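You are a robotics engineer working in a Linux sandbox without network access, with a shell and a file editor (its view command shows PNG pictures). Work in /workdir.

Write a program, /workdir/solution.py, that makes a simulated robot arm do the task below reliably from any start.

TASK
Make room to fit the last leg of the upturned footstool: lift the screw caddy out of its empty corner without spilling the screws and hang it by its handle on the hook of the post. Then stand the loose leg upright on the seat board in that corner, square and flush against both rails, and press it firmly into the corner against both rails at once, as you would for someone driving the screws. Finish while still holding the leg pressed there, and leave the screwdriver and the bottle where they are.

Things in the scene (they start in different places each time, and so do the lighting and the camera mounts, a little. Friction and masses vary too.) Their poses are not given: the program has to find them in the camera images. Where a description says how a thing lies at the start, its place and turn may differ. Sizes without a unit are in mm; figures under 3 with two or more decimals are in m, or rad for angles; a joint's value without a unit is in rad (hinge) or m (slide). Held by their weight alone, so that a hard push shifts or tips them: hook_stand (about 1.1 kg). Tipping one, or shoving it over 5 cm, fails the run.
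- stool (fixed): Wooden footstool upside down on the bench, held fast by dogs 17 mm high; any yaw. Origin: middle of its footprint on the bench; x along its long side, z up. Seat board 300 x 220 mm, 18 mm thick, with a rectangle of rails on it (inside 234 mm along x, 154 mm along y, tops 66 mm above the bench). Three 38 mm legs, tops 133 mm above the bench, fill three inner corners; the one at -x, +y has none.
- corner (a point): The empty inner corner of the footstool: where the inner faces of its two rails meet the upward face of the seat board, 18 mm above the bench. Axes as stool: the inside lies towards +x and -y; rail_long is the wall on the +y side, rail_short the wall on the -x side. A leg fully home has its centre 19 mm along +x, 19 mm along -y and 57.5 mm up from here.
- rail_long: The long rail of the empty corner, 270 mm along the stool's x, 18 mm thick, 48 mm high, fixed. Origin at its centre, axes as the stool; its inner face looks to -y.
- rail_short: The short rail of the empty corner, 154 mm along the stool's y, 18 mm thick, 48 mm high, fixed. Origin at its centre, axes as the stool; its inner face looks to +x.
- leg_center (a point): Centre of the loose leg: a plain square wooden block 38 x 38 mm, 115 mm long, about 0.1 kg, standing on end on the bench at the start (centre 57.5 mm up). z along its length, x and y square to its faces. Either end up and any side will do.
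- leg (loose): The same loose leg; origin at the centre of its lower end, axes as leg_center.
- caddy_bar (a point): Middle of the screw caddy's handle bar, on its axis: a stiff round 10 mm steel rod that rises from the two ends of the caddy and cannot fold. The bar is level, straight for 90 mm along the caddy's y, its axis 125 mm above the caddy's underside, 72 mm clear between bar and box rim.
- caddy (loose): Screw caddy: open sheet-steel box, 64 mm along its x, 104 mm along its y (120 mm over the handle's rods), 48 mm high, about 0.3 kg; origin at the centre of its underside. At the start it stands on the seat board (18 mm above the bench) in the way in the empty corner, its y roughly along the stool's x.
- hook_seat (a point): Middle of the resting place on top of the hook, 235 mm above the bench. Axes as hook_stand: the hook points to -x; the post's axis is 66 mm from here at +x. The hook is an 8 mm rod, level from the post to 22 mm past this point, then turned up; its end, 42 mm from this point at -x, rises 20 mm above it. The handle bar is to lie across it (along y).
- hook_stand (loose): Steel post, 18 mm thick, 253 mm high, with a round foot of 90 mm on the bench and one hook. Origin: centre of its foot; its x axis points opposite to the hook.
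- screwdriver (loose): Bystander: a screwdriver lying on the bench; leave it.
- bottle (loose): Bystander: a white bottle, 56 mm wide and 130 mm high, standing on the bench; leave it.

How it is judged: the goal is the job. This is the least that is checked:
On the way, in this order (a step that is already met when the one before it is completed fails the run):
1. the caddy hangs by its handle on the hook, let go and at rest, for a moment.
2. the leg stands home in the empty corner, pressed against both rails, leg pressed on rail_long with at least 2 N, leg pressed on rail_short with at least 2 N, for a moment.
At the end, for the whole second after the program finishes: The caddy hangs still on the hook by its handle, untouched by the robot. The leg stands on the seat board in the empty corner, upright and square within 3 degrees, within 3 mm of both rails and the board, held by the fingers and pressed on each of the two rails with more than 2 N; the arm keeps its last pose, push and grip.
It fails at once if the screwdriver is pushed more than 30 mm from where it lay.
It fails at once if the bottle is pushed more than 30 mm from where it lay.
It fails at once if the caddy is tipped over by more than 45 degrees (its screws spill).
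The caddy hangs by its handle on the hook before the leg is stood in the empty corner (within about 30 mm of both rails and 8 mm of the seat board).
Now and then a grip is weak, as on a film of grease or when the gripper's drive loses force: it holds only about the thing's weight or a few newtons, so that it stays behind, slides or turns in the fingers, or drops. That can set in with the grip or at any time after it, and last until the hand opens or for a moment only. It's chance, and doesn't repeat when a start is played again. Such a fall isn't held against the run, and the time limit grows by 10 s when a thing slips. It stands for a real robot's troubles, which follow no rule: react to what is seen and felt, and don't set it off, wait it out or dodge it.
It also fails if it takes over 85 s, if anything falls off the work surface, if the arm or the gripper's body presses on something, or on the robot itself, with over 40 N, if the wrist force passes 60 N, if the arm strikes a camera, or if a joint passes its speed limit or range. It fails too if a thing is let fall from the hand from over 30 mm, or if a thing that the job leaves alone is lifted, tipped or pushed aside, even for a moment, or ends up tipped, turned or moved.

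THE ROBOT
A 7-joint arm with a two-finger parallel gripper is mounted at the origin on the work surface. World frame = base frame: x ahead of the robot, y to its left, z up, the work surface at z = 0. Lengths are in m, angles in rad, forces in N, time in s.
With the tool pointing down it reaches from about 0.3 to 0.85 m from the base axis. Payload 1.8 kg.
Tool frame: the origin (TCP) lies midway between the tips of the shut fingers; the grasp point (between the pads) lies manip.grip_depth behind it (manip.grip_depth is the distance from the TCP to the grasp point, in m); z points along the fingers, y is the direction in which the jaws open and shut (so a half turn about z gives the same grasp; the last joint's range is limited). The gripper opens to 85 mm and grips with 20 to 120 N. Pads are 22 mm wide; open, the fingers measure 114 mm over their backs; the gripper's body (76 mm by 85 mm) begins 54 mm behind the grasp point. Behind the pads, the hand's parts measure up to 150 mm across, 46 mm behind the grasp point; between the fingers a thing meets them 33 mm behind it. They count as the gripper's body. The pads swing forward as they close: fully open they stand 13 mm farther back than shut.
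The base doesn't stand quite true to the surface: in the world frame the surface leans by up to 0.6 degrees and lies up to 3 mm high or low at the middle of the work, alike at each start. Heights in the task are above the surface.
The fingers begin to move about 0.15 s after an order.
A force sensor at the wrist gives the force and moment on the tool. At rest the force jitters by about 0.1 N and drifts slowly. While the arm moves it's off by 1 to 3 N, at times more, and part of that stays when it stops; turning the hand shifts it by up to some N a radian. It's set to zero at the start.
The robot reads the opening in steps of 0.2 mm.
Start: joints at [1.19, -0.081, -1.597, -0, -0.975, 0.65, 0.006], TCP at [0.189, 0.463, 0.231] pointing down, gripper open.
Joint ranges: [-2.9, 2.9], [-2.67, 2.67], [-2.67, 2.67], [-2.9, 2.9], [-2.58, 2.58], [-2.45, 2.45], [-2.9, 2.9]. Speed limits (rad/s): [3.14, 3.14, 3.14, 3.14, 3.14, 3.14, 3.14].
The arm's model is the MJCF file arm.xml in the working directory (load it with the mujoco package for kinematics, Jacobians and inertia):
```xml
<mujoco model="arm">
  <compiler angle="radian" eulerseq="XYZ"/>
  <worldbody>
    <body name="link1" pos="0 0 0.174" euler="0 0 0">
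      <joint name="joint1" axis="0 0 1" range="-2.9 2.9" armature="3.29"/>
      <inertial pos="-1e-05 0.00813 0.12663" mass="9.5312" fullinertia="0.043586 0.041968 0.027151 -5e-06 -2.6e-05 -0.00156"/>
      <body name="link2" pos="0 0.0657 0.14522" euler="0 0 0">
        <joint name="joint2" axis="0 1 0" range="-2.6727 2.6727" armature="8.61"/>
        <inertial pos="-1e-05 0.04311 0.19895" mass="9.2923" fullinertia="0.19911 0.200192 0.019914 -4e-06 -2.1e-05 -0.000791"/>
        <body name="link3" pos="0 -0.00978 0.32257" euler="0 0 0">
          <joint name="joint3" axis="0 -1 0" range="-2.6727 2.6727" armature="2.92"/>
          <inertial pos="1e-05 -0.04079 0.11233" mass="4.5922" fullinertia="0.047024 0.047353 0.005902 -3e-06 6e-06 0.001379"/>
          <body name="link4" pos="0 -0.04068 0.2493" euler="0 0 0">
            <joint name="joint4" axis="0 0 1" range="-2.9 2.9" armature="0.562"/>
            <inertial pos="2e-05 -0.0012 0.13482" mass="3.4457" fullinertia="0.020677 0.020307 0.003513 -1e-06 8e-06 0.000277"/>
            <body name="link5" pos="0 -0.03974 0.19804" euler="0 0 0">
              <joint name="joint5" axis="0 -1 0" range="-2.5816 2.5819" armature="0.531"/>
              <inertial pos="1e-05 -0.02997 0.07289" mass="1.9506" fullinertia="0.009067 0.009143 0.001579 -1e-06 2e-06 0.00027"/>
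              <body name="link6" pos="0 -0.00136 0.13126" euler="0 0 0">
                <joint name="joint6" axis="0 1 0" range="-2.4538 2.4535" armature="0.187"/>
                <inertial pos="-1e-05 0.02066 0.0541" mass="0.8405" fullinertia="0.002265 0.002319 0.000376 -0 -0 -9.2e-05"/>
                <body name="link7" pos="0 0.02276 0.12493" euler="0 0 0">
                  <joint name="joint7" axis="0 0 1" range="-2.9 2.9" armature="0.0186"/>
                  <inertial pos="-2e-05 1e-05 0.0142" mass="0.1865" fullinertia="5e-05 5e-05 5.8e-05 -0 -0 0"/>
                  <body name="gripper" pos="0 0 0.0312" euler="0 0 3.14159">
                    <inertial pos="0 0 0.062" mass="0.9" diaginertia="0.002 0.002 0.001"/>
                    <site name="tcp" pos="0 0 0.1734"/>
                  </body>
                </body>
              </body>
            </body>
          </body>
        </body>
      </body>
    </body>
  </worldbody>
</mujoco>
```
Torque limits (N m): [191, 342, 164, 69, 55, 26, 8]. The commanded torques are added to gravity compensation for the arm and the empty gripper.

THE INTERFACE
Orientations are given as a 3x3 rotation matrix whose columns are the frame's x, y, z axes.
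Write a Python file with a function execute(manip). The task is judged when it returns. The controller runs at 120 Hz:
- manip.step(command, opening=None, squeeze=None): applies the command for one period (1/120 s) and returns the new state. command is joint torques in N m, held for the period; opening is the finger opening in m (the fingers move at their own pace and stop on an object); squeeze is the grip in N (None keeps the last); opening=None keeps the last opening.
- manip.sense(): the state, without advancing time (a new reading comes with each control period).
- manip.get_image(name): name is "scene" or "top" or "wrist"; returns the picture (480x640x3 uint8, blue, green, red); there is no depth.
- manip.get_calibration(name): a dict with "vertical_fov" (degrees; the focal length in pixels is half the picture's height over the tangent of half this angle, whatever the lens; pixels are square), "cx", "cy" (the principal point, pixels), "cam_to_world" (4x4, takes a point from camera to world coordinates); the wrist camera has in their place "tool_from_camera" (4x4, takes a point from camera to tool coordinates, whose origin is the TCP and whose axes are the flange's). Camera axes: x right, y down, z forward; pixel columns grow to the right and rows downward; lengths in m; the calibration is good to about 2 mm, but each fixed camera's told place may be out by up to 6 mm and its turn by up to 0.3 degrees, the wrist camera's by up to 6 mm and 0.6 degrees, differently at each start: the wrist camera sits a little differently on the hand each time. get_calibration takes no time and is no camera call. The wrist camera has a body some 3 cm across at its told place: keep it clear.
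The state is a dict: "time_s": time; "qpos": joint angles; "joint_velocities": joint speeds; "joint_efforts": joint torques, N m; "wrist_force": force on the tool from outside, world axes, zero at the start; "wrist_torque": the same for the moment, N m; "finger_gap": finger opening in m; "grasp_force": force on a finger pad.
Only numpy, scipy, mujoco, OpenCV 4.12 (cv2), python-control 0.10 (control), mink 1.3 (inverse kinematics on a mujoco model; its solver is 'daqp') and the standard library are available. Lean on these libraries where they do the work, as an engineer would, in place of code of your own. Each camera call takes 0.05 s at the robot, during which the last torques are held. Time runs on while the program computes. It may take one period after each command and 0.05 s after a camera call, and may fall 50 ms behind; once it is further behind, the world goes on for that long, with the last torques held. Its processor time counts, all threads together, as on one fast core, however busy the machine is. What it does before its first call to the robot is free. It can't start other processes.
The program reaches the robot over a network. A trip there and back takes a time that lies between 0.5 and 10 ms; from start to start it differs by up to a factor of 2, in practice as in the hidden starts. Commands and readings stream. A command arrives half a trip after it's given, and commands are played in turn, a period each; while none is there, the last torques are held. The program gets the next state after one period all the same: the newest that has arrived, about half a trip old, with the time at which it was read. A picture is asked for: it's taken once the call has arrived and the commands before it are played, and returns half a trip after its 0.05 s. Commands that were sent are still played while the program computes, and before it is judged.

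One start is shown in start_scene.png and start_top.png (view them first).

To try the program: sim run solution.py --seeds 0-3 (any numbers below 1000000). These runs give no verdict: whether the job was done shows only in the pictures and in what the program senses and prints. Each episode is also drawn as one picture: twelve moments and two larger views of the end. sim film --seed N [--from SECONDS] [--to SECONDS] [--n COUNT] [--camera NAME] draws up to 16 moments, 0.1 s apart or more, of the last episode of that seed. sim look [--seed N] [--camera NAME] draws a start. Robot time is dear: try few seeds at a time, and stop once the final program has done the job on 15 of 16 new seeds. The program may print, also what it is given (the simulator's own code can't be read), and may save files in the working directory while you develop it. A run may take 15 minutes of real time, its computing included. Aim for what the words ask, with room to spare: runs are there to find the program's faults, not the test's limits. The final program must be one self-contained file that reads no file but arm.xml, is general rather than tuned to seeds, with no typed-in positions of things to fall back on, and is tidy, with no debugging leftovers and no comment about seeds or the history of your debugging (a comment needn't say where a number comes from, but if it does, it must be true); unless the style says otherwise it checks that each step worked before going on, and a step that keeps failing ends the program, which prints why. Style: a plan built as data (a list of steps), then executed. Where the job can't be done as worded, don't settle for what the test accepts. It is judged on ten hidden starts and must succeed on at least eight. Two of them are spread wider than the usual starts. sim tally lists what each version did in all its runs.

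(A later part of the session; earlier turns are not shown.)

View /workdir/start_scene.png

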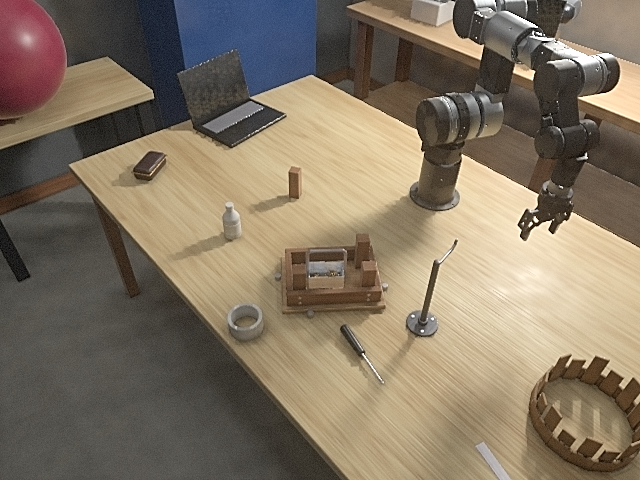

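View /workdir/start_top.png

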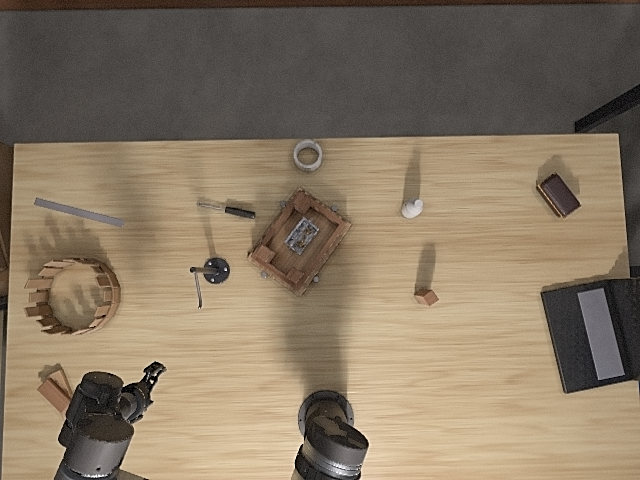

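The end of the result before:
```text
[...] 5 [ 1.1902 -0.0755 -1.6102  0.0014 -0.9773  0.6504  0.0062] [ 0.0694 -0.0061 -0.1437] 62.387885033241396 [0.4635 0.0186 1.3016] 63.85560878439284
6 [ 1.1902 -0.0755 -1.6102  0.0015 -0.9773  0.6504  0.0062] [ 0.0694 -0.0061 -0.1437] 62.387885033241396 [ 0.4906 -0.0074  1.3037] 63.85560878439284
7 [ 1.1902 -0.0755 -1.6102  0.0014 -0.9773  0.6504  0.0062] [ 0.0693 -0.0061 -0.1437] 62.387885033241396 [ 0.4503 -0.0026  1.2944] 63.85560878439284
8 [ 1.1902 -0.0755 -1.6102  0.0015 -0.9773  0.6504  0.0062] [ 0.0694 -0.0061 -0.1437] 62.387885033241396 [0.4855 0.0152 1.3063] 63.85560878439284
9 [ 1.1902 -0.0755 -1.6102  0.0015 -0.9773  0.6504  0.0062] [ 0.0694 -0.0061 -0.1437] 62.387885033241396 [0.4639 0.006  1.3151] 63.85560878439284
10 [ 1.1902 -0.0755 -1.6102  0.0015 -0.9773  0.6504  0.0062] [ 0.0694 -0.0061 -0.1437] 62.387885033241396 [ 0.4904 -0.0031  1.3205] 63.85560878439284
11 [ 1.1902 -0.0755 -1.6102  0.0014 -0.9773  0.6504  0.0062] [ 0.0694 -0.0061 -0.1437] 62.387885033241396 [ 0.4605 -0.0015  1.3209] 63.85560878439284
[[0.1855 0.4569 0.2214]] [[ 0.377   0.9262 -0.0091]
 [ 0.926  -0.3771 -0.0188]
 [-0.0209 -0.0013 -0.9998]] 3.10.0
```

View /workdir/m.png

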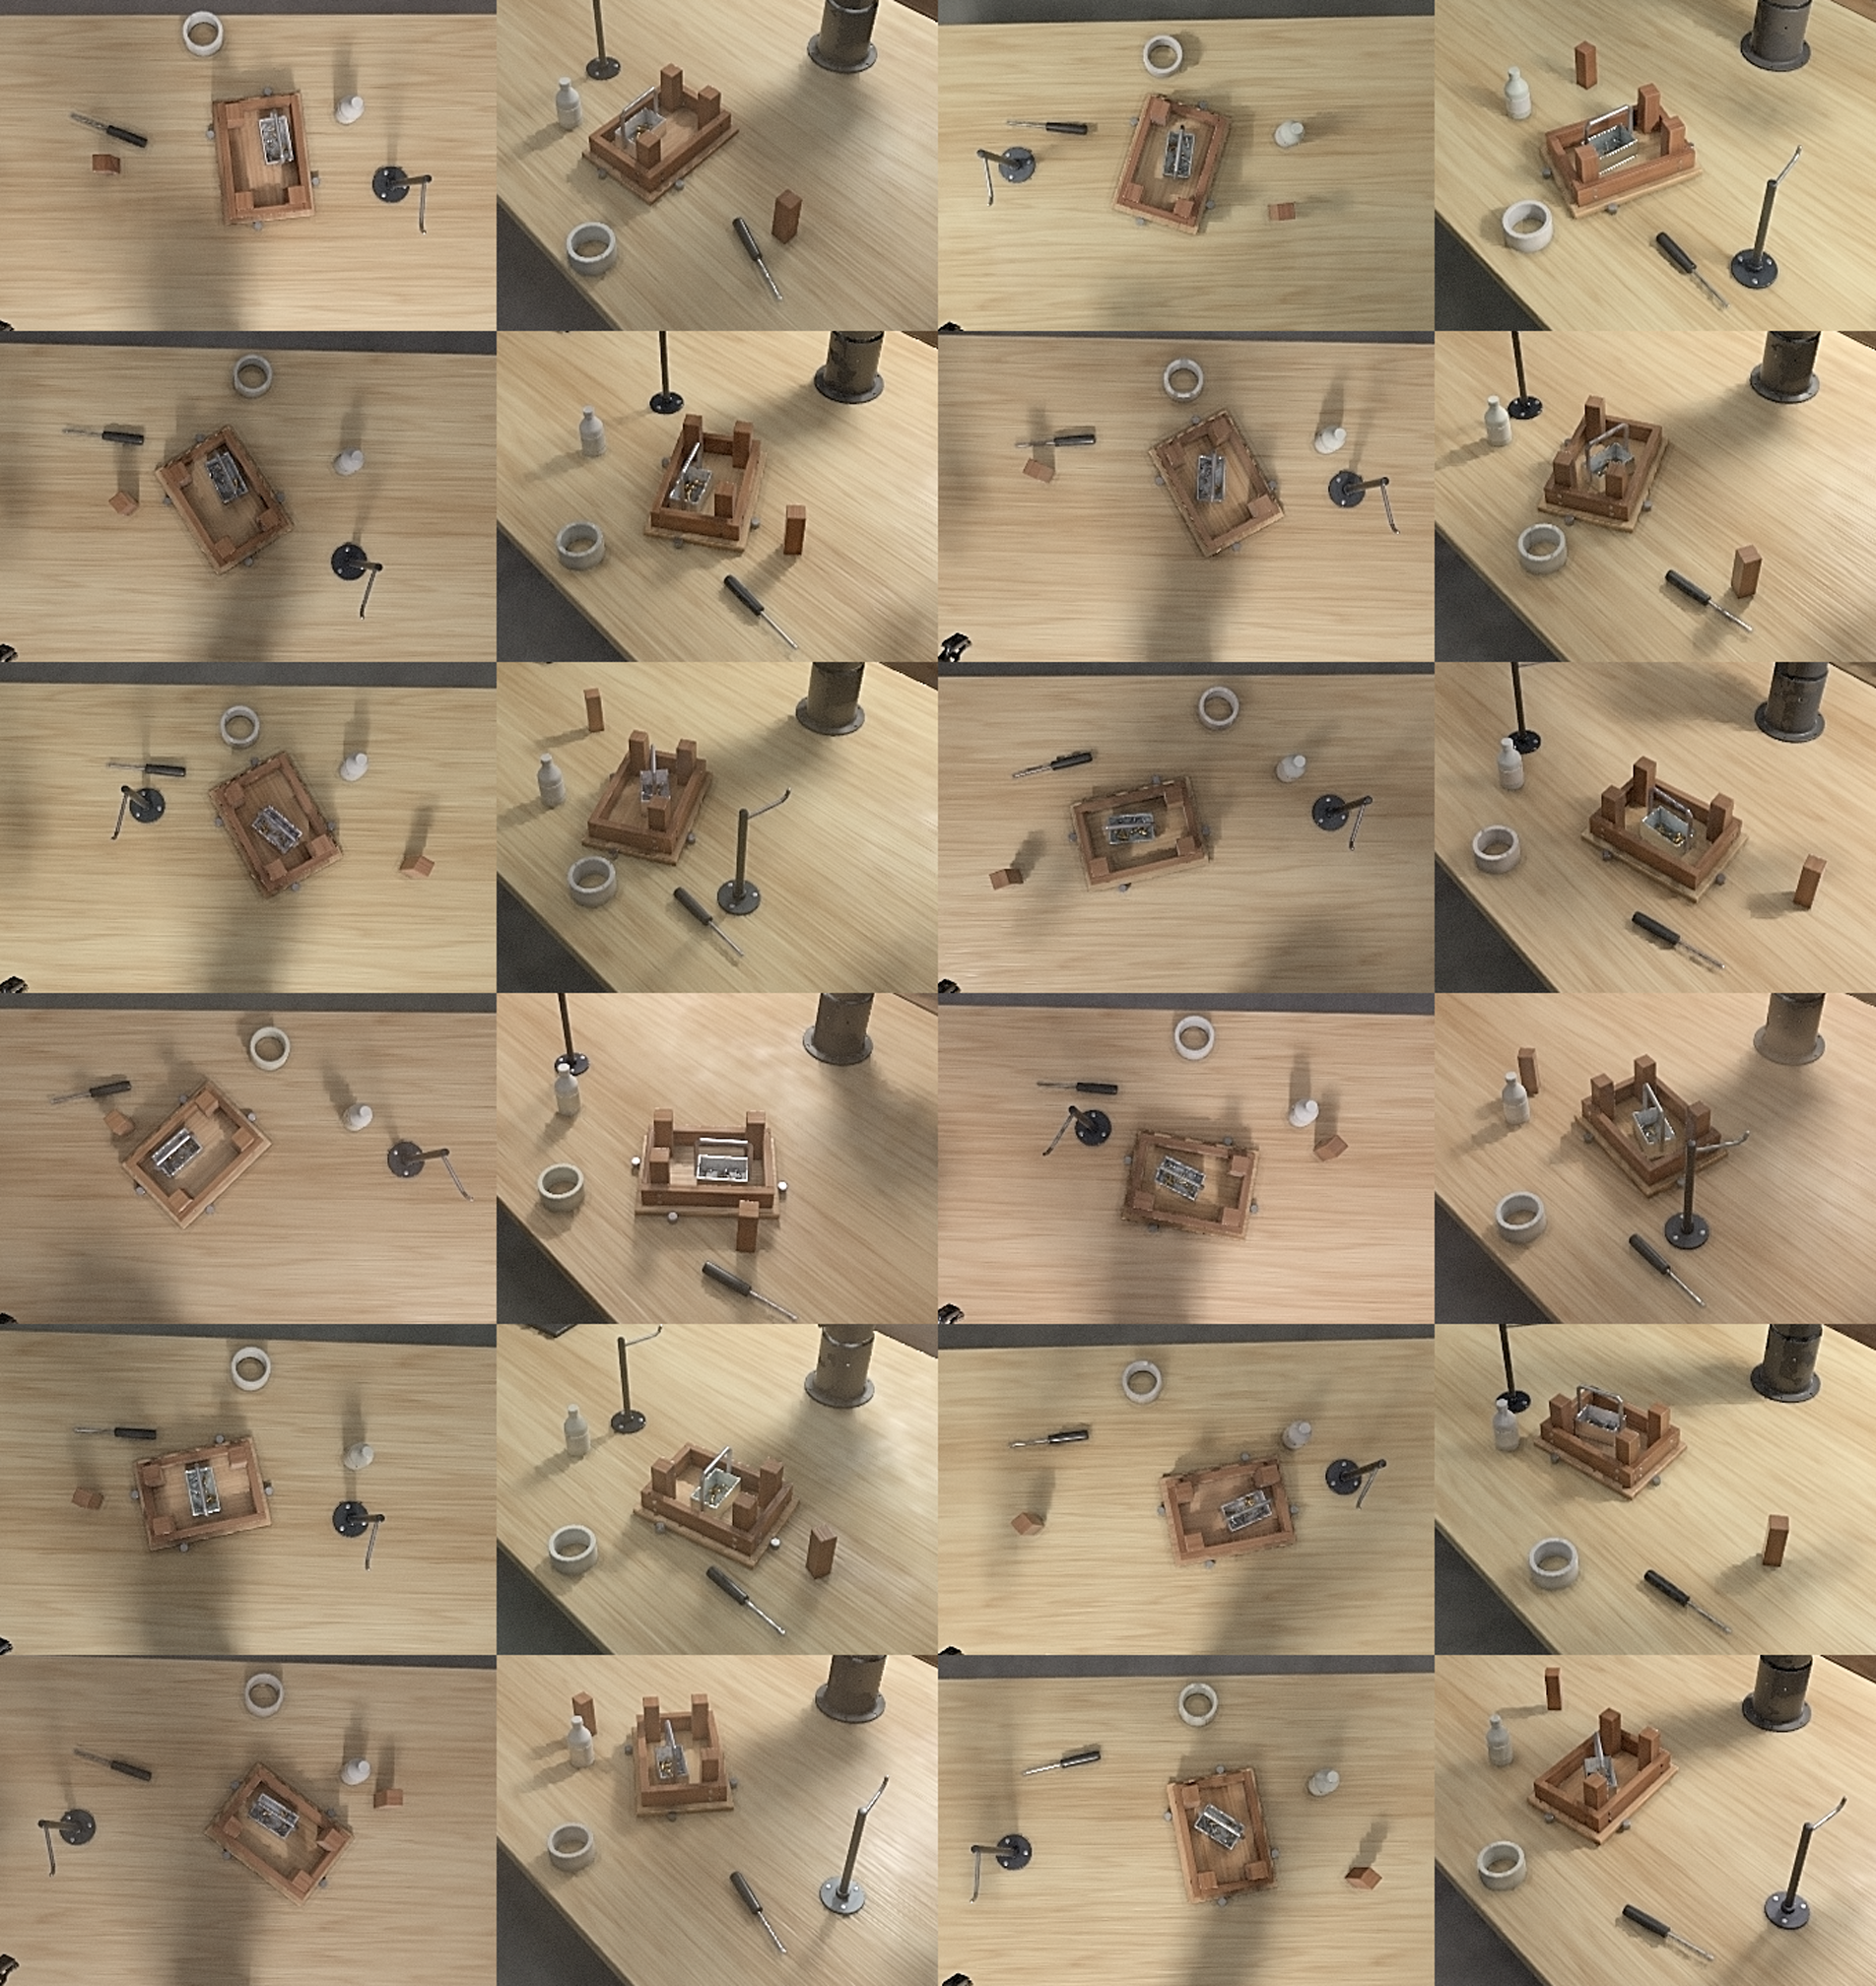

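```bash
cd /workdir; cat > probe2.py <<'E'
import pickle,time,numpy as np,mujoco,mink
from scipy.spatial.transform import Rotation as Rot
DT=1/120
def down(yaw):
    c,s=np.cos(yaw),np.sin(yaw); return np.array([[c,s,0],[s,-c,0],[0,0,-1.]])
def execute(manip):
    m=mujoco.MjModel.from_xml_path('arm.xml');d=mujoco.MjData(m)
    cfg=mink.Configuration(m);ft=mink.FrameTask('tcp','site',1.,.5);pt=mink.PostureTask(m,cost=[1e-3,2e-3,2e-3,1e-2,2e-3,2e-3,1e-5])
    qn=np.array([0,0.1,-1.5,0,-0.95,0.6,0]);pt.set_target(qn)
    def ik(p,R,q):
        cfg.update(q);ft.set_target(mink.SE3.from_rotation_and_translation(mink.SO3.from_matrix(R),np.array(p)))
        for i in range(40): cfg.integrate_inplace(mink.solve_ik(cfg,[ft,pt],1.,'daqp',damping=1e-2 if i<20 else 1e-6),1.)
        return cfg.q.copy()
    W=[([.45,.28,.36],.5),([.5,0,.34],0),([.55,0,.27],1.57),([.55,0,.27],-1.57),([.45,-.28,.36],-.5)]
    t=time.process_time();Q=[ik(p,down(y),qn) for p,y in W];print(np.round(Q,2),(time.process_time()-t)/200)
    c={n:manip.get_calibration(n) for n in('scene','top','wrist')}
    s=manip.sense();log=[];ims=[]
    kp=np.array([900,1500,800,150,120,50,12.]);kd=np.array([110,190,80,14,11,4,.6]);I=np.zeros(7)
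    def step(q,v,a,**k):
        nonlocal s
        d.qpos[:]=q;d.qvel[:]=v;d.qacc[:]=a;mujoco.mj_inverse(m,d)
        e=q-s['qpos'];I[:]+=kp*e*3*DT
        tau=d.qfrc_inverse+kp*e+kd*(v-s['joint_velocities'])+I
        log.append((q,v,a,tau,s));s=manip.step(tau,**k)
    m.opt.gravity[:]=0
    q0=s['qpos'];Z=np.zeros(7)
    for n,q1 in enumerate(Q):
        T=max(1.6,np.abs(q1-q0).max()*.9)
        for i in range(int(T/DT)):
            u=i*DT/T;D=q1-q0
            step(q0+D*(10*u**3-15*u**4+6*u**5),D*(30*u*u-60*u**3+30*u**4)/T,D*(60*u-180*u*u+120*u**3)/T/T)
        for i in range(100):step(q1,Z,Z)
        ims.append((manip.get_image('wrist'),s));q0=q1
    for i in range(150):step(q1,Z,Z,opening=0.,squeeze=60)
    ims.append((manip.get_image('wrist'),s))
    pickle.dump((c,ims,log),open('data/last.pkl','wb'))
E
sim run probe2.py --seeds 0; mv data/last.pkl data/w0.pkl; python -c "import matplotlib; print(matplotlib.__version__)"
python - <<'E'
import pickle,cv2,numpy as np
np.set_printoptions(precision=2,suppress=True,linewidth=200)
c,ims,log=pickle.load(open('data/w0.pkl','rb'))
I=[i[0] for i in ims]
cv2.imwrite('m.png',cv2.resize(np.vstack([np.hstack(I[i:i+2]) for i in range(0,6,2)]),None,fx=1.35,fy=1.35))
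for q,v,a,tau,s in log[:640:12]+log[-150::10]: print('%.2f'%s['time_s'],(q-s['qpos'])*1e3,tau,s['wrist_force'],'%.4f %.1f'%(s['finger_gap'],s['grasp_force']))
E
```

View /workdir/m.png

```text
seed 0: ran (16.32 s)
  peaks (forces smoothed over 0.04 s; joint_speed as a share of its limit): {'wrist_N': 1.57, 'joint_speed': 0.66}
  printed:
    [[ 0.56  0.02 -1.24  0.   -1.04  0.84  0.06]
     [ 0.01 -0.07 -1.36 -0.   -1.08  0.77  0.01]
     [ 0.01  0.07 -1.38 -0.   -0.99  0.71 -1.56]
     [ 0.01  0.07 -1.38 -0.   -0.99  0.71  1.58]
     [-0.55  0.02 -1.24 -0.   -1.04  0.84 -0.05]] 0.00015567520000000002
seed 0 drawn, picture: /workdir/pics/film_14_0.png
1 run
3.11.2
0.00 [0. 0. 0. 0. 0. 0. 0.] [ 0.08  0.06  0.05  0.   -0.   -0.   -0.  ] [0. 0. 0.] 0.0854 0.0
0.10 [-1.44  0.77 -0.07  0.11 -0.43  0.59  0.13] [-9.65  3.39  3.57 -0.24 -0.08  0.11  0.01] [0.09 0.23 0.81] 0.0854 0.0
0.20 [-6.78  1.82  5.51 -0.41 -1.16  3.08  0.91] [-17.19   8.78  14.06  -0.48  -0.29   0.4    0.02] [-1.51  1.25  0.41] 0.0854 0.0
0.30 [-7.99  4.52 11.68 -0.5  -2.93  9.    2.75] [-17.32  17.01  17.72  -0.59  -0.74   0.96   0.06] [-1.42  0.43  0.12] 0.0854 0.0
0.40 [-6.99  7.39 10.32 -0.46 -6.65 15.22  5.83] [-17.35  19.9   14.33  -0.61  -1.55   1.24   0.12] [-1.93  0.69  1.17] 0.0854 0.0
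0.50 [ -5.52   7.48   6.46  -0.5  -11.54  13.72  10.13] [-16.66  18.76  12.93  -0.6   -2.67   1.16   0.21] [-0.41  0.92  1.21] 0.0854 0.0
0.60 [ -4.18   5.78   4.02  -0.56 -15.73   9.76  15.49] [-15.56  16.9   12.55  -0.52  -3.2    1.17   0.32] [-1.1   0.75  0.46] 0.0854 0.0
0.70 [ -3.05   3.72   2.89  -0.62 -13.22   6.67  21.14] [-13.79  15.54  12.34  -0.42  -2.9    1.14   0.43] [-0.73  0.45  0.66] 0.0854 0.0
0.80 [-2.16  2.05  2.35 -0.67 -8.18  3.72 15.37] [-11.56  14.74  11.63  -0.31  -2.68   1.08   0.38] [ 0.22  0.58 -0.79] 0.0854 0.0
0.90 [-1.42  1.    1.78 -0.72 -4.28  1.69 10.29] [-9.15 14.28 10.57 -0.19 -2.63  1.04  0.38] [ 0.47 -1.31 -0.03] 0.0854 0.0
1.00 [-0.77  0.44  1.06 -0.75 -2.26  0.87  6.98] [-6.82 14.23  9.32 -0.06 -2.66  1.02  0.37] [ 2.35 -0.15 -0.46] 0.0854 0.0
1.10 [-0.17  0.22  0.34 -0.78 -1.35  0.54  4.67] [-4.72 14.37  8.14  0.03 -2.65  0.98  0.37] [ 2.39 -0.92  0.35] 0.0854 0.0
1.20 [ 0.38  0.12 -0.22 -0.82 -0.88  0.23  3.04] [-3.08 14.37  7.32  0.07 -2.61  0.94  0.37] [3.51 0.06 0.25] 0.0854 0.0
1.30 [ 0.9   0.01 -0.61 -0.88 -0.49 -0.12  1.89] [-2.29 14.33  6.97  0.04 -2.56  0.9   0.36] [ 1.04 -1.56  0.61] 0.0854 0.0
1.40 [ 1.28 -0.09 -0.8  -0.96 -0.18 -0.41  1.08] [-2.75 14.41  7.21 -0.08 -2.52  0.88  0.36] [ 2.4  -0.14  0.2 ] 0.0854 0.0
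1.50 [ 1.42 -0.16 -0.86 -1.1   0.01 -0.57  0.55] [-4.59 14.81  8.05 -0.31 -2.49  0.89  0.36] [ 2.36 -0.74  0.58] 0.0854 0.0
1.60 [ 1.29 -0.22 -0.75 -1.3   0.12 -0.57  0.24] [-8.29 15.44  9.84 -0.65 -2.48  0.93  0.36] [ 1.93 -0.57  0.44] 0.0854 0.0
1.70 [ 1.48 -0.23 -0.72 -1.31  0.12 -0.57  0.1 ] [-7.62 15.38  9.71 -0.72 -2.47  0.92  0.36] [ 2.02 -0.81  0.4 ] 0.0854 0.0
1.80 [ 1.57 -0.22 -0.73 -1.33  0.12 -0.57  0.05] [-7.45 15.2   9.47 -0.78 -2.47  0.91  0.36] [ 1.97 -0.67  0.38] 0.0854 0.0
1.90 [ 1.58 -0.23 -0.72 -1.32  0.12 -0.57  0.03] [-7.07 15.09  9.27 -0.84 -2.46  0.9   0.36] [ 2.1  -0.65  0.4 ] 0.0854 0.0
2.00 [ 1.57 -0.22 -0.73 -1.33  0.12 -0.57  0.03] [-6.58 15.12  9.11 -0.9  -2.46  0.89  0.36] [ 2.03 -0.8   0.47] 0.0854 0.0
2.10 [ 1.57 -0.23 -0.72 -1.33  0.12 -0.57  0.03] [-6.18 14.87  8.93 -0.96 -2.45  0.88  0.36] [ 2.04 -0.73  0.39] 0.0854 0.0
2.20 [ 1.57 -0.22 -0.72 -1.32  0.12 -0.57  0.03] [-5.83 14.85  8.73 -1.02 -2.45  0.87  0.36] [ 1.95 -0.69  0.33] 0.0854 0.0
2.30 [ 1.57 -0.22 -0.72 -1.32  0.12 -0.57  0.03] [-5.37 14.83  8.62 -1.07 -2.46  0.87  0.36] [ 1.97 -0.65  0.3 ] 0.0854 0.0
2.40 [ 1.57 -0.22 -0.72 -1.32  0.12 -0.57  0.03] [-4.94 14.77  8.45 -1.13 -2.44  0.86  0.36] [ 2.03 -0.58  0.36] 0.0854 0.0
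2.56 [ 1.19 -0.28 -0.8  -1.32  0.1  -0.62 -0.  ] [-9.02 13.25  7.58 -1.35 -2.49  0.83  0.36] [ 2.05 -0.68  0.42] 0.0854 0.0
2.66 [-1.76 -1.01 -1.84 -1.66 -0.24 -1.22 -0.5 ] [-14.78   9.02   4.86  -1.62  -2.63   0.76   0.35] [ 1.72 -0.03  0.36] 0.0854 0.0
2.76 [-2.8  -3.24 -4.86 -1.64 -1.21 -2.95 -1.96] [-15.6    1.19  -0.3   -1.77  -2.88   0.58   0.32] [ 2.47  0.94 -0.39] 0.0854 0.0
2.86 [ -2.75  -7.32 -10.38  -1.63  -1.24  -6.09  -4.62] [-15.97 -11.19  -8.63  -1.85  -2.67   0.31   0.27] [ 1.82 -0.9   0.85] 0.0854 0.0
2.96 [ -2.44 -12.75 -16.95  -1.56  -0.39 -10.54  -8.53] [-15.75 -22.14 -14.25  -1.87  -2.77  -0.08   0.19] [ 1.86 -0.09  1.81] 0.0854 0.0
3.06 [ -2.04 -14.53 -15.43  -1.54  -0.73 -16.54 -13.56] [-14.76 -21.64 -11.18  -1.85  -2.82  -0.62   0.08] [ 2.87 -0.38  2.15] 0.0854 0.0
3.16 [ -1.75 -12.24 -10.66  -1.46   0.06 -23.39 -19.46] [-13.33 -19.23  -9.78  -1.78  -2.61  -1.18  -0.05] [ 1.58 -1.21 -0.49] 0.0854 0.0
3.26 [ -1.49  -8.33  -6.94  -1.36   1.19 -22.49 -25.9 ] [-11.67 -16.54  -9.91  -1.7   -2.49  -1.08  -0.21] [ 3.56 -1.29  0.79] 0.0854 0.0
3.36 [ -1.21  -4.74  -4.64  -1.26   0.98 -15.17 -32.46] [ -9.58 -14.93  -9.95  -1.64  -2.58  -0.91  -0.4 ] [ 2.79 -3.41 -0.28] 0.0854 0.0
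3.46 [ -0.86  -2.27  -3.08  -1.17   0.14  -8.73 -30.7 ] [ -7.65 -14.36  -9.81  -1.55  -2.62  -0.86  -0.4 ] [ 3.08 -2.01  0.82] 0.0854 0.0
3.56 [ -0.44  -0.9   -1.88  -1.1   -0.26  -5.07 -20.85] [ -5.8  -14.17  -9.49  -1.51  -2.55  -0.88  -0.38] [ 3.79 -4.38 -0.3 ] 0.0854 0.0
3.66 [  0.09  -0.28  -0.95  -1.05  -0.15  -3.24 -14.  ] [ -4.28 -14.08  -9.1   -1.48  -2.47  -0.91  -0.37] [ 1.85 -3.18 -0.36] 0.0854 0.0
3.76 [ 0.59 -0.02 -0.34 -1.04  0.08 -2.13 -9.36] [ -3.41 -14.08  -8.9   -1.52  -2.4   -0.93  -0.37] [ 3.25 -3.09  1.17] 0.0854 0.0
3.86 [ 1.02  0.07  0.01 -1.06  0.17 -1.31 -6.19] [ -3.34 -13.95  -9.05  -1.59  -2.4   -0.92  -0.37] [ 2.9  -2.88  0.38] 0.0854 0.0
3.96 [ 1.27  0.09  0.19 -1.13  0.18 -0.69 -4.04] [ -4.38 -14.47  -9.12  -1.76  -2.42  -0.92  -0.36] [ 2.45 -2.35  0.3 ] 0.0854 0.0
4.06 [ 1.29  0.07  0.23 -1.26  0.15 -0.3  -2.63] [ -6.91 -15.28  -9.55  -2.01  -2.47  -0.92  -0.36] [ 2.64 -2.24  0.68] 0.0854 0.0
4.16 [ 1.25  0.08  0.25 -1.36  0.13 -0.09 -1.77] [ -7.87 -15.45  -9.61  -2.17  -2.48  -0.92  -0.36] [ 2.68 -2.39  0.52] 0.0854 0.0
4.26 [ 1.44  0.06  0.26 -1.33  0.13 -0.06 -1.21] [ -7.59 -15.36  -9.51  -2.22  -2.48  -0.93  -0.36] [ 2.82 -2.18  0.54] 0.0854 0.0
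4.36 [ 1.43  0.07  0.25 -1.33  0.13 -0.06 -0.82] [ -7.22 -15.42  -9.58  -2.28  -2.47  -0.93  -0.36] [ 2.72 -2.02  0.41] 0.0854 0.0
4.46 [ 1.42  0.07  0.26 -1.34  0.13 -0.06 -0.56] [ -6.85 -15.36  -9.43  -2.33  -2.47  -0.93  -0.36] [ 2.71 -2.04  0.46] 0.0854 0.0
4.56 [ 1.43  0.07  0.25 -1.33  0.13 -0.06 -0.39] [ -6.4  -15.21  -9.36  -2.39  -2.46  -0.93  -0.36] [ 2.8  -1.95  0.43] 0.0854 0.0
4.66 [ 1.43  0.07  0.25 -1.33  0.13 -0.06 -0.26] [ -5.97 -15.26  -9.31  -2.45  -2.46  -0.93  -0.36] [ 2.7  -2.1   0.53] 0.0854 0.0
4.76 [ 1.42  0.07  0.25 -1.33  0.13 -0.06 -0.16] [ -5.7  -15.2   -9.27  -2.51  -2.46  -0.93  -0.36] [ 2.68 -2.08  0.4 ] 0.0854 0.0
4.86 [ 1.42  0.07  0.25 -1.33  0.13 -0.06 -0.12] [ -5.32 -15.21  -9.21  -2.57  -2.45  -0.93  -0.36] [ 2.63 -2.07  0.4 ] 0.0854 0.0
5.02 [ 1.42  0.08  0.25 -1.33  0.14 -0.06 -0.24] [ -4.87 -14.27  -9.22  -2.63  -2.4   -0.95  -0.38] [ 2.63 -2.11  0.52] 0.0854 0.0
5.12 [ 1.42  0.74  0.17 -1.34  0.57 -0.37 -2.42] [-4.59 -8.73 -9.68 -2.67 -2.2  -1.02 -0.44] [ 2.27 -2.09  0.3 ] 0.0854 0.0
5.22 [ 1.41  3.33 -0.12 -1.33  2.3  -1.26 -4.12] [ -4.23   1.5  -10.27  -2.72  -1.73  -1.05  -0.52] [ 2.94 -2.78  0.69] 0.0854 0.0
5.32 [ 1.39  8.6  -0.73 -1.33  5.68  0.17 -7.87] [ -3.89  17.81 -10.93  -2.79  -0.97  -0.95  -0.6 ] [ 3.05 -2.1  -0.52] 0.0854 0.0
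5.42 [  1.28  15.17  -1.25  -1.27  10.99   0.59 -11.12] [ -3.6   27.11 -11.61  -2.83   0.17  -1.    -0.67] [ 1.92 -1.08  0.07] 0.0854 0.0
13.63 [ 1.44  0.08 -0.23  1.77 -0.02 -0.19 12.79] [ -4.99 -15.15   9.27   3.03  -2.49   0.91   0.05] [ 2.62 -4.06  0.54] 0.0854 0.0
13.78 [ 1.29  0.06 -0.19 -2.4  -0.01 -0.19 12.8 ] [ -4.87 -15.2    9.2    2.45  -2.49   0.9    0.09] [ 3.   -3.68  0.54] 0.0854 0.0
13.87 [ 1.5   0.08 -0.25 -2.26 -0.03 -0.19 12.8 ] [ -4.28 -15.18   9.13   2.44  -2.48   0.9    0.12] [ 2.7  -4.03  0.49] 0.0849 0.0
13.95 [ 1.39  0.09 -0.23 -2.33 -0.01 -0.2  12.8 ] [ -4.05 -15.2    9.13   2.34  -2.49   0.9    0.16] [ 2.58 -3.84  0.62] 0.0744 0.0
14.03 [ 1.44  0.06 -0.21 -2.3  -0.01 -0.19 12.8 ] [ -3.73 -15.22   9.11   2.26  -2.49   0.9    0.2 ] [ 2.67 -3.79  0.63] 0.0627 0.0
14.12 [ 1.42  0.09 -0.24 -2.31 -0.02 -0.19 12.8 ] [ -3.5  -15.1    9.01   2.17  -2.48   0.9    0.24] [ 2.83 -3.98  0.65] 0.0504 0.0
14.20 [ 1.43  0.07 -0.22 -2.31 -0.01 -0.19 12.8 ] [ -3.21 -15.16   8.97   2.08  -2.49   0.89   0.28] [ 2.8 -3.8  0.5] 0.0374 0.0
14.28 [ 1.43  0.08 -0.23 -2.31 -0.02 -0.19 12.8 ] [ -2.77 -15.08   8.94   2.    -2.49   0.89   0.32] [ 2.68 -3.84  0.53] 0.0242 0.0
14.37 [ 1.42  0.08 -0.23 -2.31 -0.02 -0.19 12.8 ] [ -2.52 -15.05   8.9    1.92  -2.49   0.88   0.35] [ 2.64 -3.83  0.58] 0.0110 0.0
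14.45 [ 1.43  0.07 -0.22 -2.31 -0.02 -0.19 12.79] [ -2.13 -14.97   8.82   1.82  -2.5    0.88   0.39] [ 2.65 -3.91  0.59] 0.0004 0.0
14.53 [ 1.43  0.08 -0.23 -2.31 -0.02 -0.19 12.69] [ -1.82 -14.92   8.73   1.74  -2.48   0.88   0.41] [ 2.87 -3.83  0.69] 0.0000 0.0
14.62 [ 1.43  0.07 -0.23 -2.31 -0.02 -0.19  6.96] [ -1.51 -14.96   8.83   1.66  -2.49   0.88   0.36] [ 2.69 -4.08  0.54] 0.0000 0.0
14.70 [ 1.43  0.07 -0.22 -2.31 -0.02 -0.19  4.24] [ -1.17 -14.94   8.69   1.57  -2.49   0.88   0.36] [ 2.78 -4.    0.48] 0.0000 0.0
14.78 [ 1.43  0.08 -0.23 -2.31 -0.02 -0.19  3.04] [ -0.81 -14.85   8.68   1.48  -2.49   0.87   0.36] [ 2.68 -3.92  0.51] 0.0000 0.0
14.87 [ 1.43  0.08 -0.23 -2.31 -0.02 -0.19  2.23] [ -0.58 -14.89   8.61   1.4   -2.49   0.87   0.36] [ 2.63 -3.93  0.31] 0.0000 0.0
```

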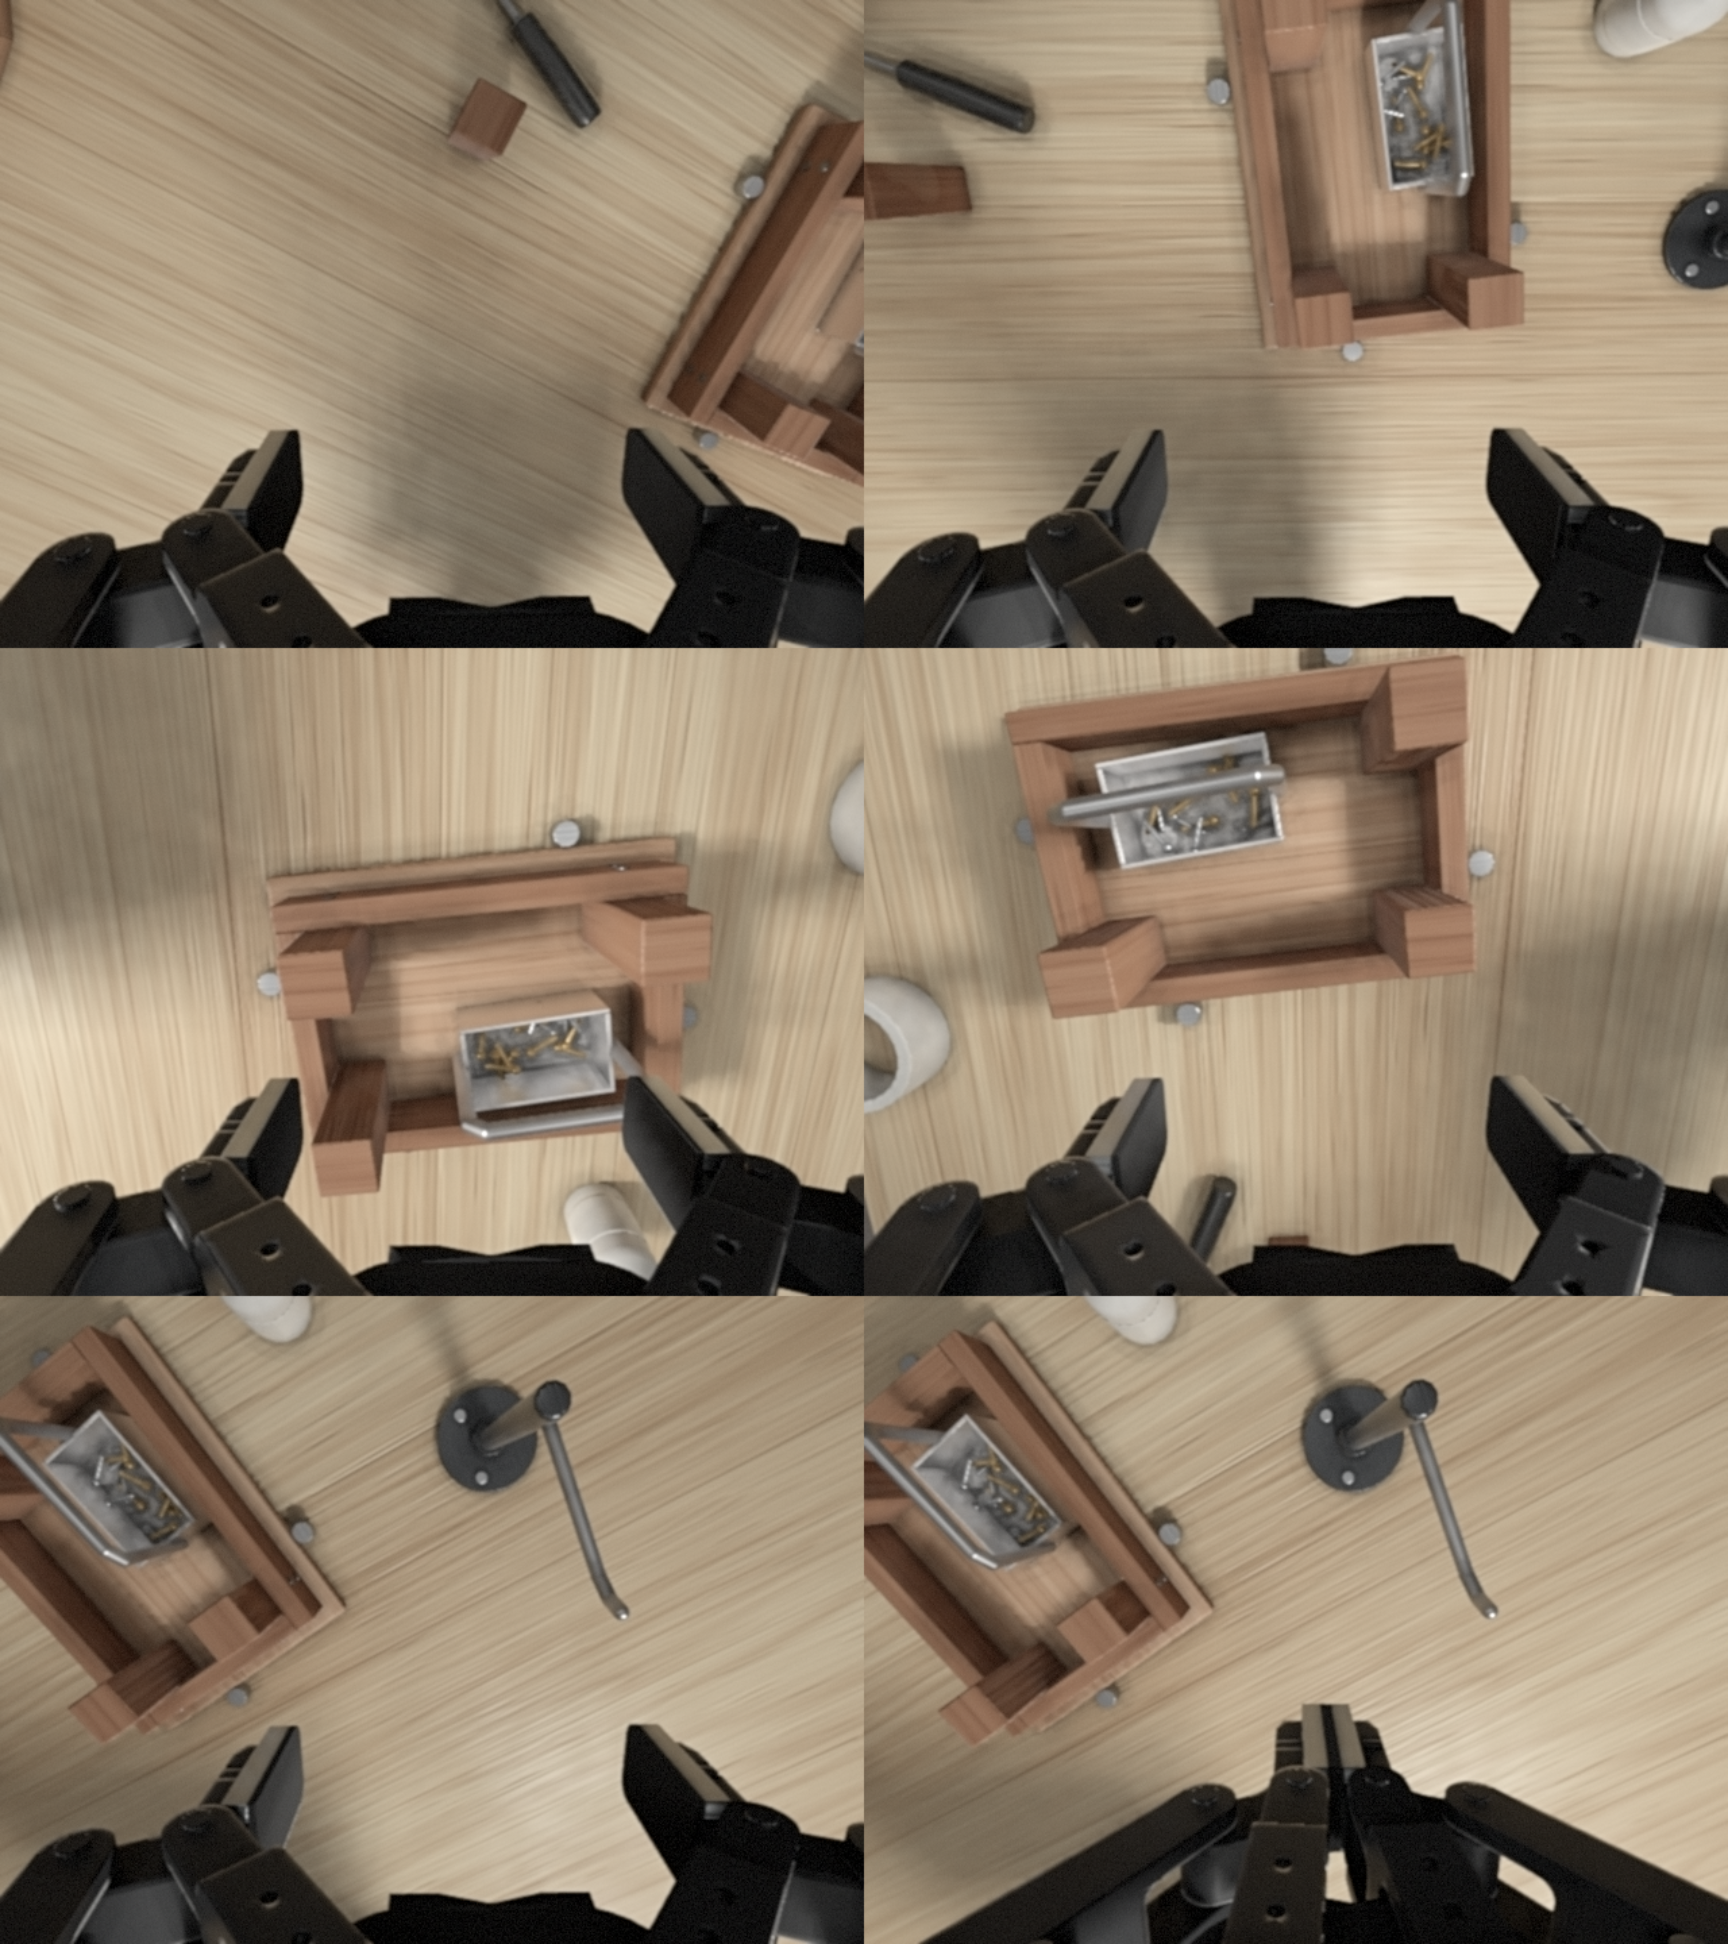

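```bash
cd /workdir; python - <<'E'
import pickle,cv2,numpy as np,mujoco
from scipy.signal import savgol_filter as sg
np.set_printoptions(precision=3,suppress=True,linewidth=200)
c,ims,log=pickle.load(open('data/w0.pkl','rb'))
m=mujoco.MjModel.from_xml_path('arm.xml');d=mujoco.MjData(m);m.opt.gravity[:]=0
q=np.array([l[4]['qpos'] for l in log]);v=np.array([l[4]['joint_velocities'] for l in log]);tau=np.array([l[3] for l in log])
a=sg(v,11,2,deriv=1,delta=1/120,axis=0);T=[]
for i in range(len(q)):
    d.qpos[:]=q[i];d.qvel[:]=v[i];d.qacc[:]=a[i];mujoco.mj_inverse(m,d);T.append(d.qfrc_inverse.copy())
T=np.array(T);tau=np.roll(tau,2,0)
for j in range(7):
    k=abs(v[:,j])>.02
    if k.sum()>20:
        A=np.c_[np.sign(v[k,j]),v[k,j],np.ones(k.sum()),T[k,j]];x=np.linalg.lstsq(A,tau[k,j])[0];print(j,x,np.std(A@x-tau[k,j]))
print('noise',v[230:280].std(0)*1e3,q[230:280].std(0)*1e3)
print(np.array([np.r_[l[4]['wrist_force'],l[4]['wrist_torque']] for l in log[::50]]))
rows=[]
for s in (1,6,7,10):
    c,im,st=pickle.load(open(f'data/p{s}.pkl','rb'));r=[]
    for I in (im['top'][120:400,130:530],im['scene'][110:390,150:510]):
        L=np.log(cv2.GaussianBlur(I.astype(np.float32),(0,0),.7)+5)
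        red=L[...,2]-L[...,1];bl=L[...,0]-L[...,2];print(np.median(red),np.median(bl));red-=np.median(red);bl-=np.median(bl)
        r+=[red*400+100,bl*250+100]
    rows.append(np.hstack(r))
cv2.imwrite('m.png',np.vstack(rows).clip(0,255).astype(np.uint8))
E
```

View /workdir/m.png

```text
0 [ 3.963  5.412 -3.963  1.002] 0.1356386678180698
1 [15.522  6.182  0.005  1.022] 0.16186717911394105
2 [9.674 4.596 0.016 1.042] 0.1762244679697616
4 [2.483 1.178 0.002 1.023] 0.011968433572667353
5 [0.932 0.395 0.001 1.015] 0.005218480943944143
6 [0.362 0.22  0.    1.007] 0.00379795787903552
noise [0.34  0.403 0.381 0.38  0.415 0.361 0.354] [0.004 0.002 0.003 0.002 0.001 0.001 0.001]
[[ 0.     0.     0.    -0.002 -0.001 -0.003]
 [-1.893  0.641  0.348  0.036  0.043 -0.005]
 [-0.861 -0.965  0.631  0.01  -0.044 -0.011]
 [ 2.    -1.143  0.94  -0.069 -0.102 -0.017]
 [ 2.105 -0.743  0.388 -0.027 -0.06  -0.017]
 [ 2.018 -0.812  0.435 -0.033 -0.071 -0.019]
 [ 2.05  -0.676  0.425 -0.028 -0.066 -0.016]
 [ 2.924 -0.506  1.022  0.021 -0.092 -0.027]
 [ 1.712 -2.616  1.077 -0.075 -0.102 -0.025]
 [ 3.19  -3.206  0.1   -0.138 -0.094 -0.037]
 [ 2.732 -2.202  0.549 -0.078 -0.097 -0.024]
 [ 2.774 -2.124  0.501 -0.077 -0.093 -0.037]
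 [ 2.274 -2.087  0.299 -0.082 -0.087 -0.032]
 [ 2.568 -1.619  2.007 -0.048 -0.071 -0.026]
 [ 2.257  0.35   1.577  0.019 -0.033 -0.001]
 [-1.435 -0.046  0.314  0.011  0.026  0.   ]
 [-1.528  0.379  0.632  0.012  0.058  0.006]
 [-1.465  0.457  0.559  0.014  0.054  0.006]
 [-1.462  0.384  0.63   0.012  0.057  0.008]
 [-0.809  0.801  1.076  0.017  0.026 -0.004]
 [ 0.841  1.415  0.581 -0.01  -0.051 -0.012]
 [ 1.717 -2.947  1.411 -0.087 -0.099 -0.031]
 [ 2.592 -4.876  0.541 -0.181 -0.073 -0.054]
 [ 0.99  -6.293  0.721 -0.218 -0.021 -0.067]
 [ 0.092 -6.069  0.726 -0.217 -0.001 -0.056]
 [ 0.181 -6.249  0.713 -0.216 -0.006 -0.058]
 [ 0.098 -6.399  0.63  -0.235 -0.002 -0.065]
 [-0.041 -4.444 -1.532 -0.123 -0.006 -0.069]
 [ 3.381 -6.029  1.624 -0.182 -0.061 -0.06 ]
 [ 2.092 -4.226  0.839 -0.194 -0.05  -0.045]
 [ 2.528 -4.215  0.841 -0.15  -0.076 -0.042]
 [ 2.87  -3.954  0.607 -0.142 -0.096 -0.047]
 [ 2.854 -4.004  0.501 -0.132 -0.102 -0.045]
 [ 2.744 -3.731  0.615 -0.129 -0.091 -0.05 ]
 [ 2.743 -3.89   0.586 -0.142 -0.097 -0.041]
 [ 2.661 -4.029  0.52  -0.145 -0.09  -0.048]]
0.09652424 -0.32599235
0.09315777 -0.32912135
0.14242959 -0.33374667
0.13293123 -0.32408094
0.15801811 -0.3350811
0.14776063 -0.34466362
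0.1332016 -0.32328463
0.10732484 -0.2929926
```

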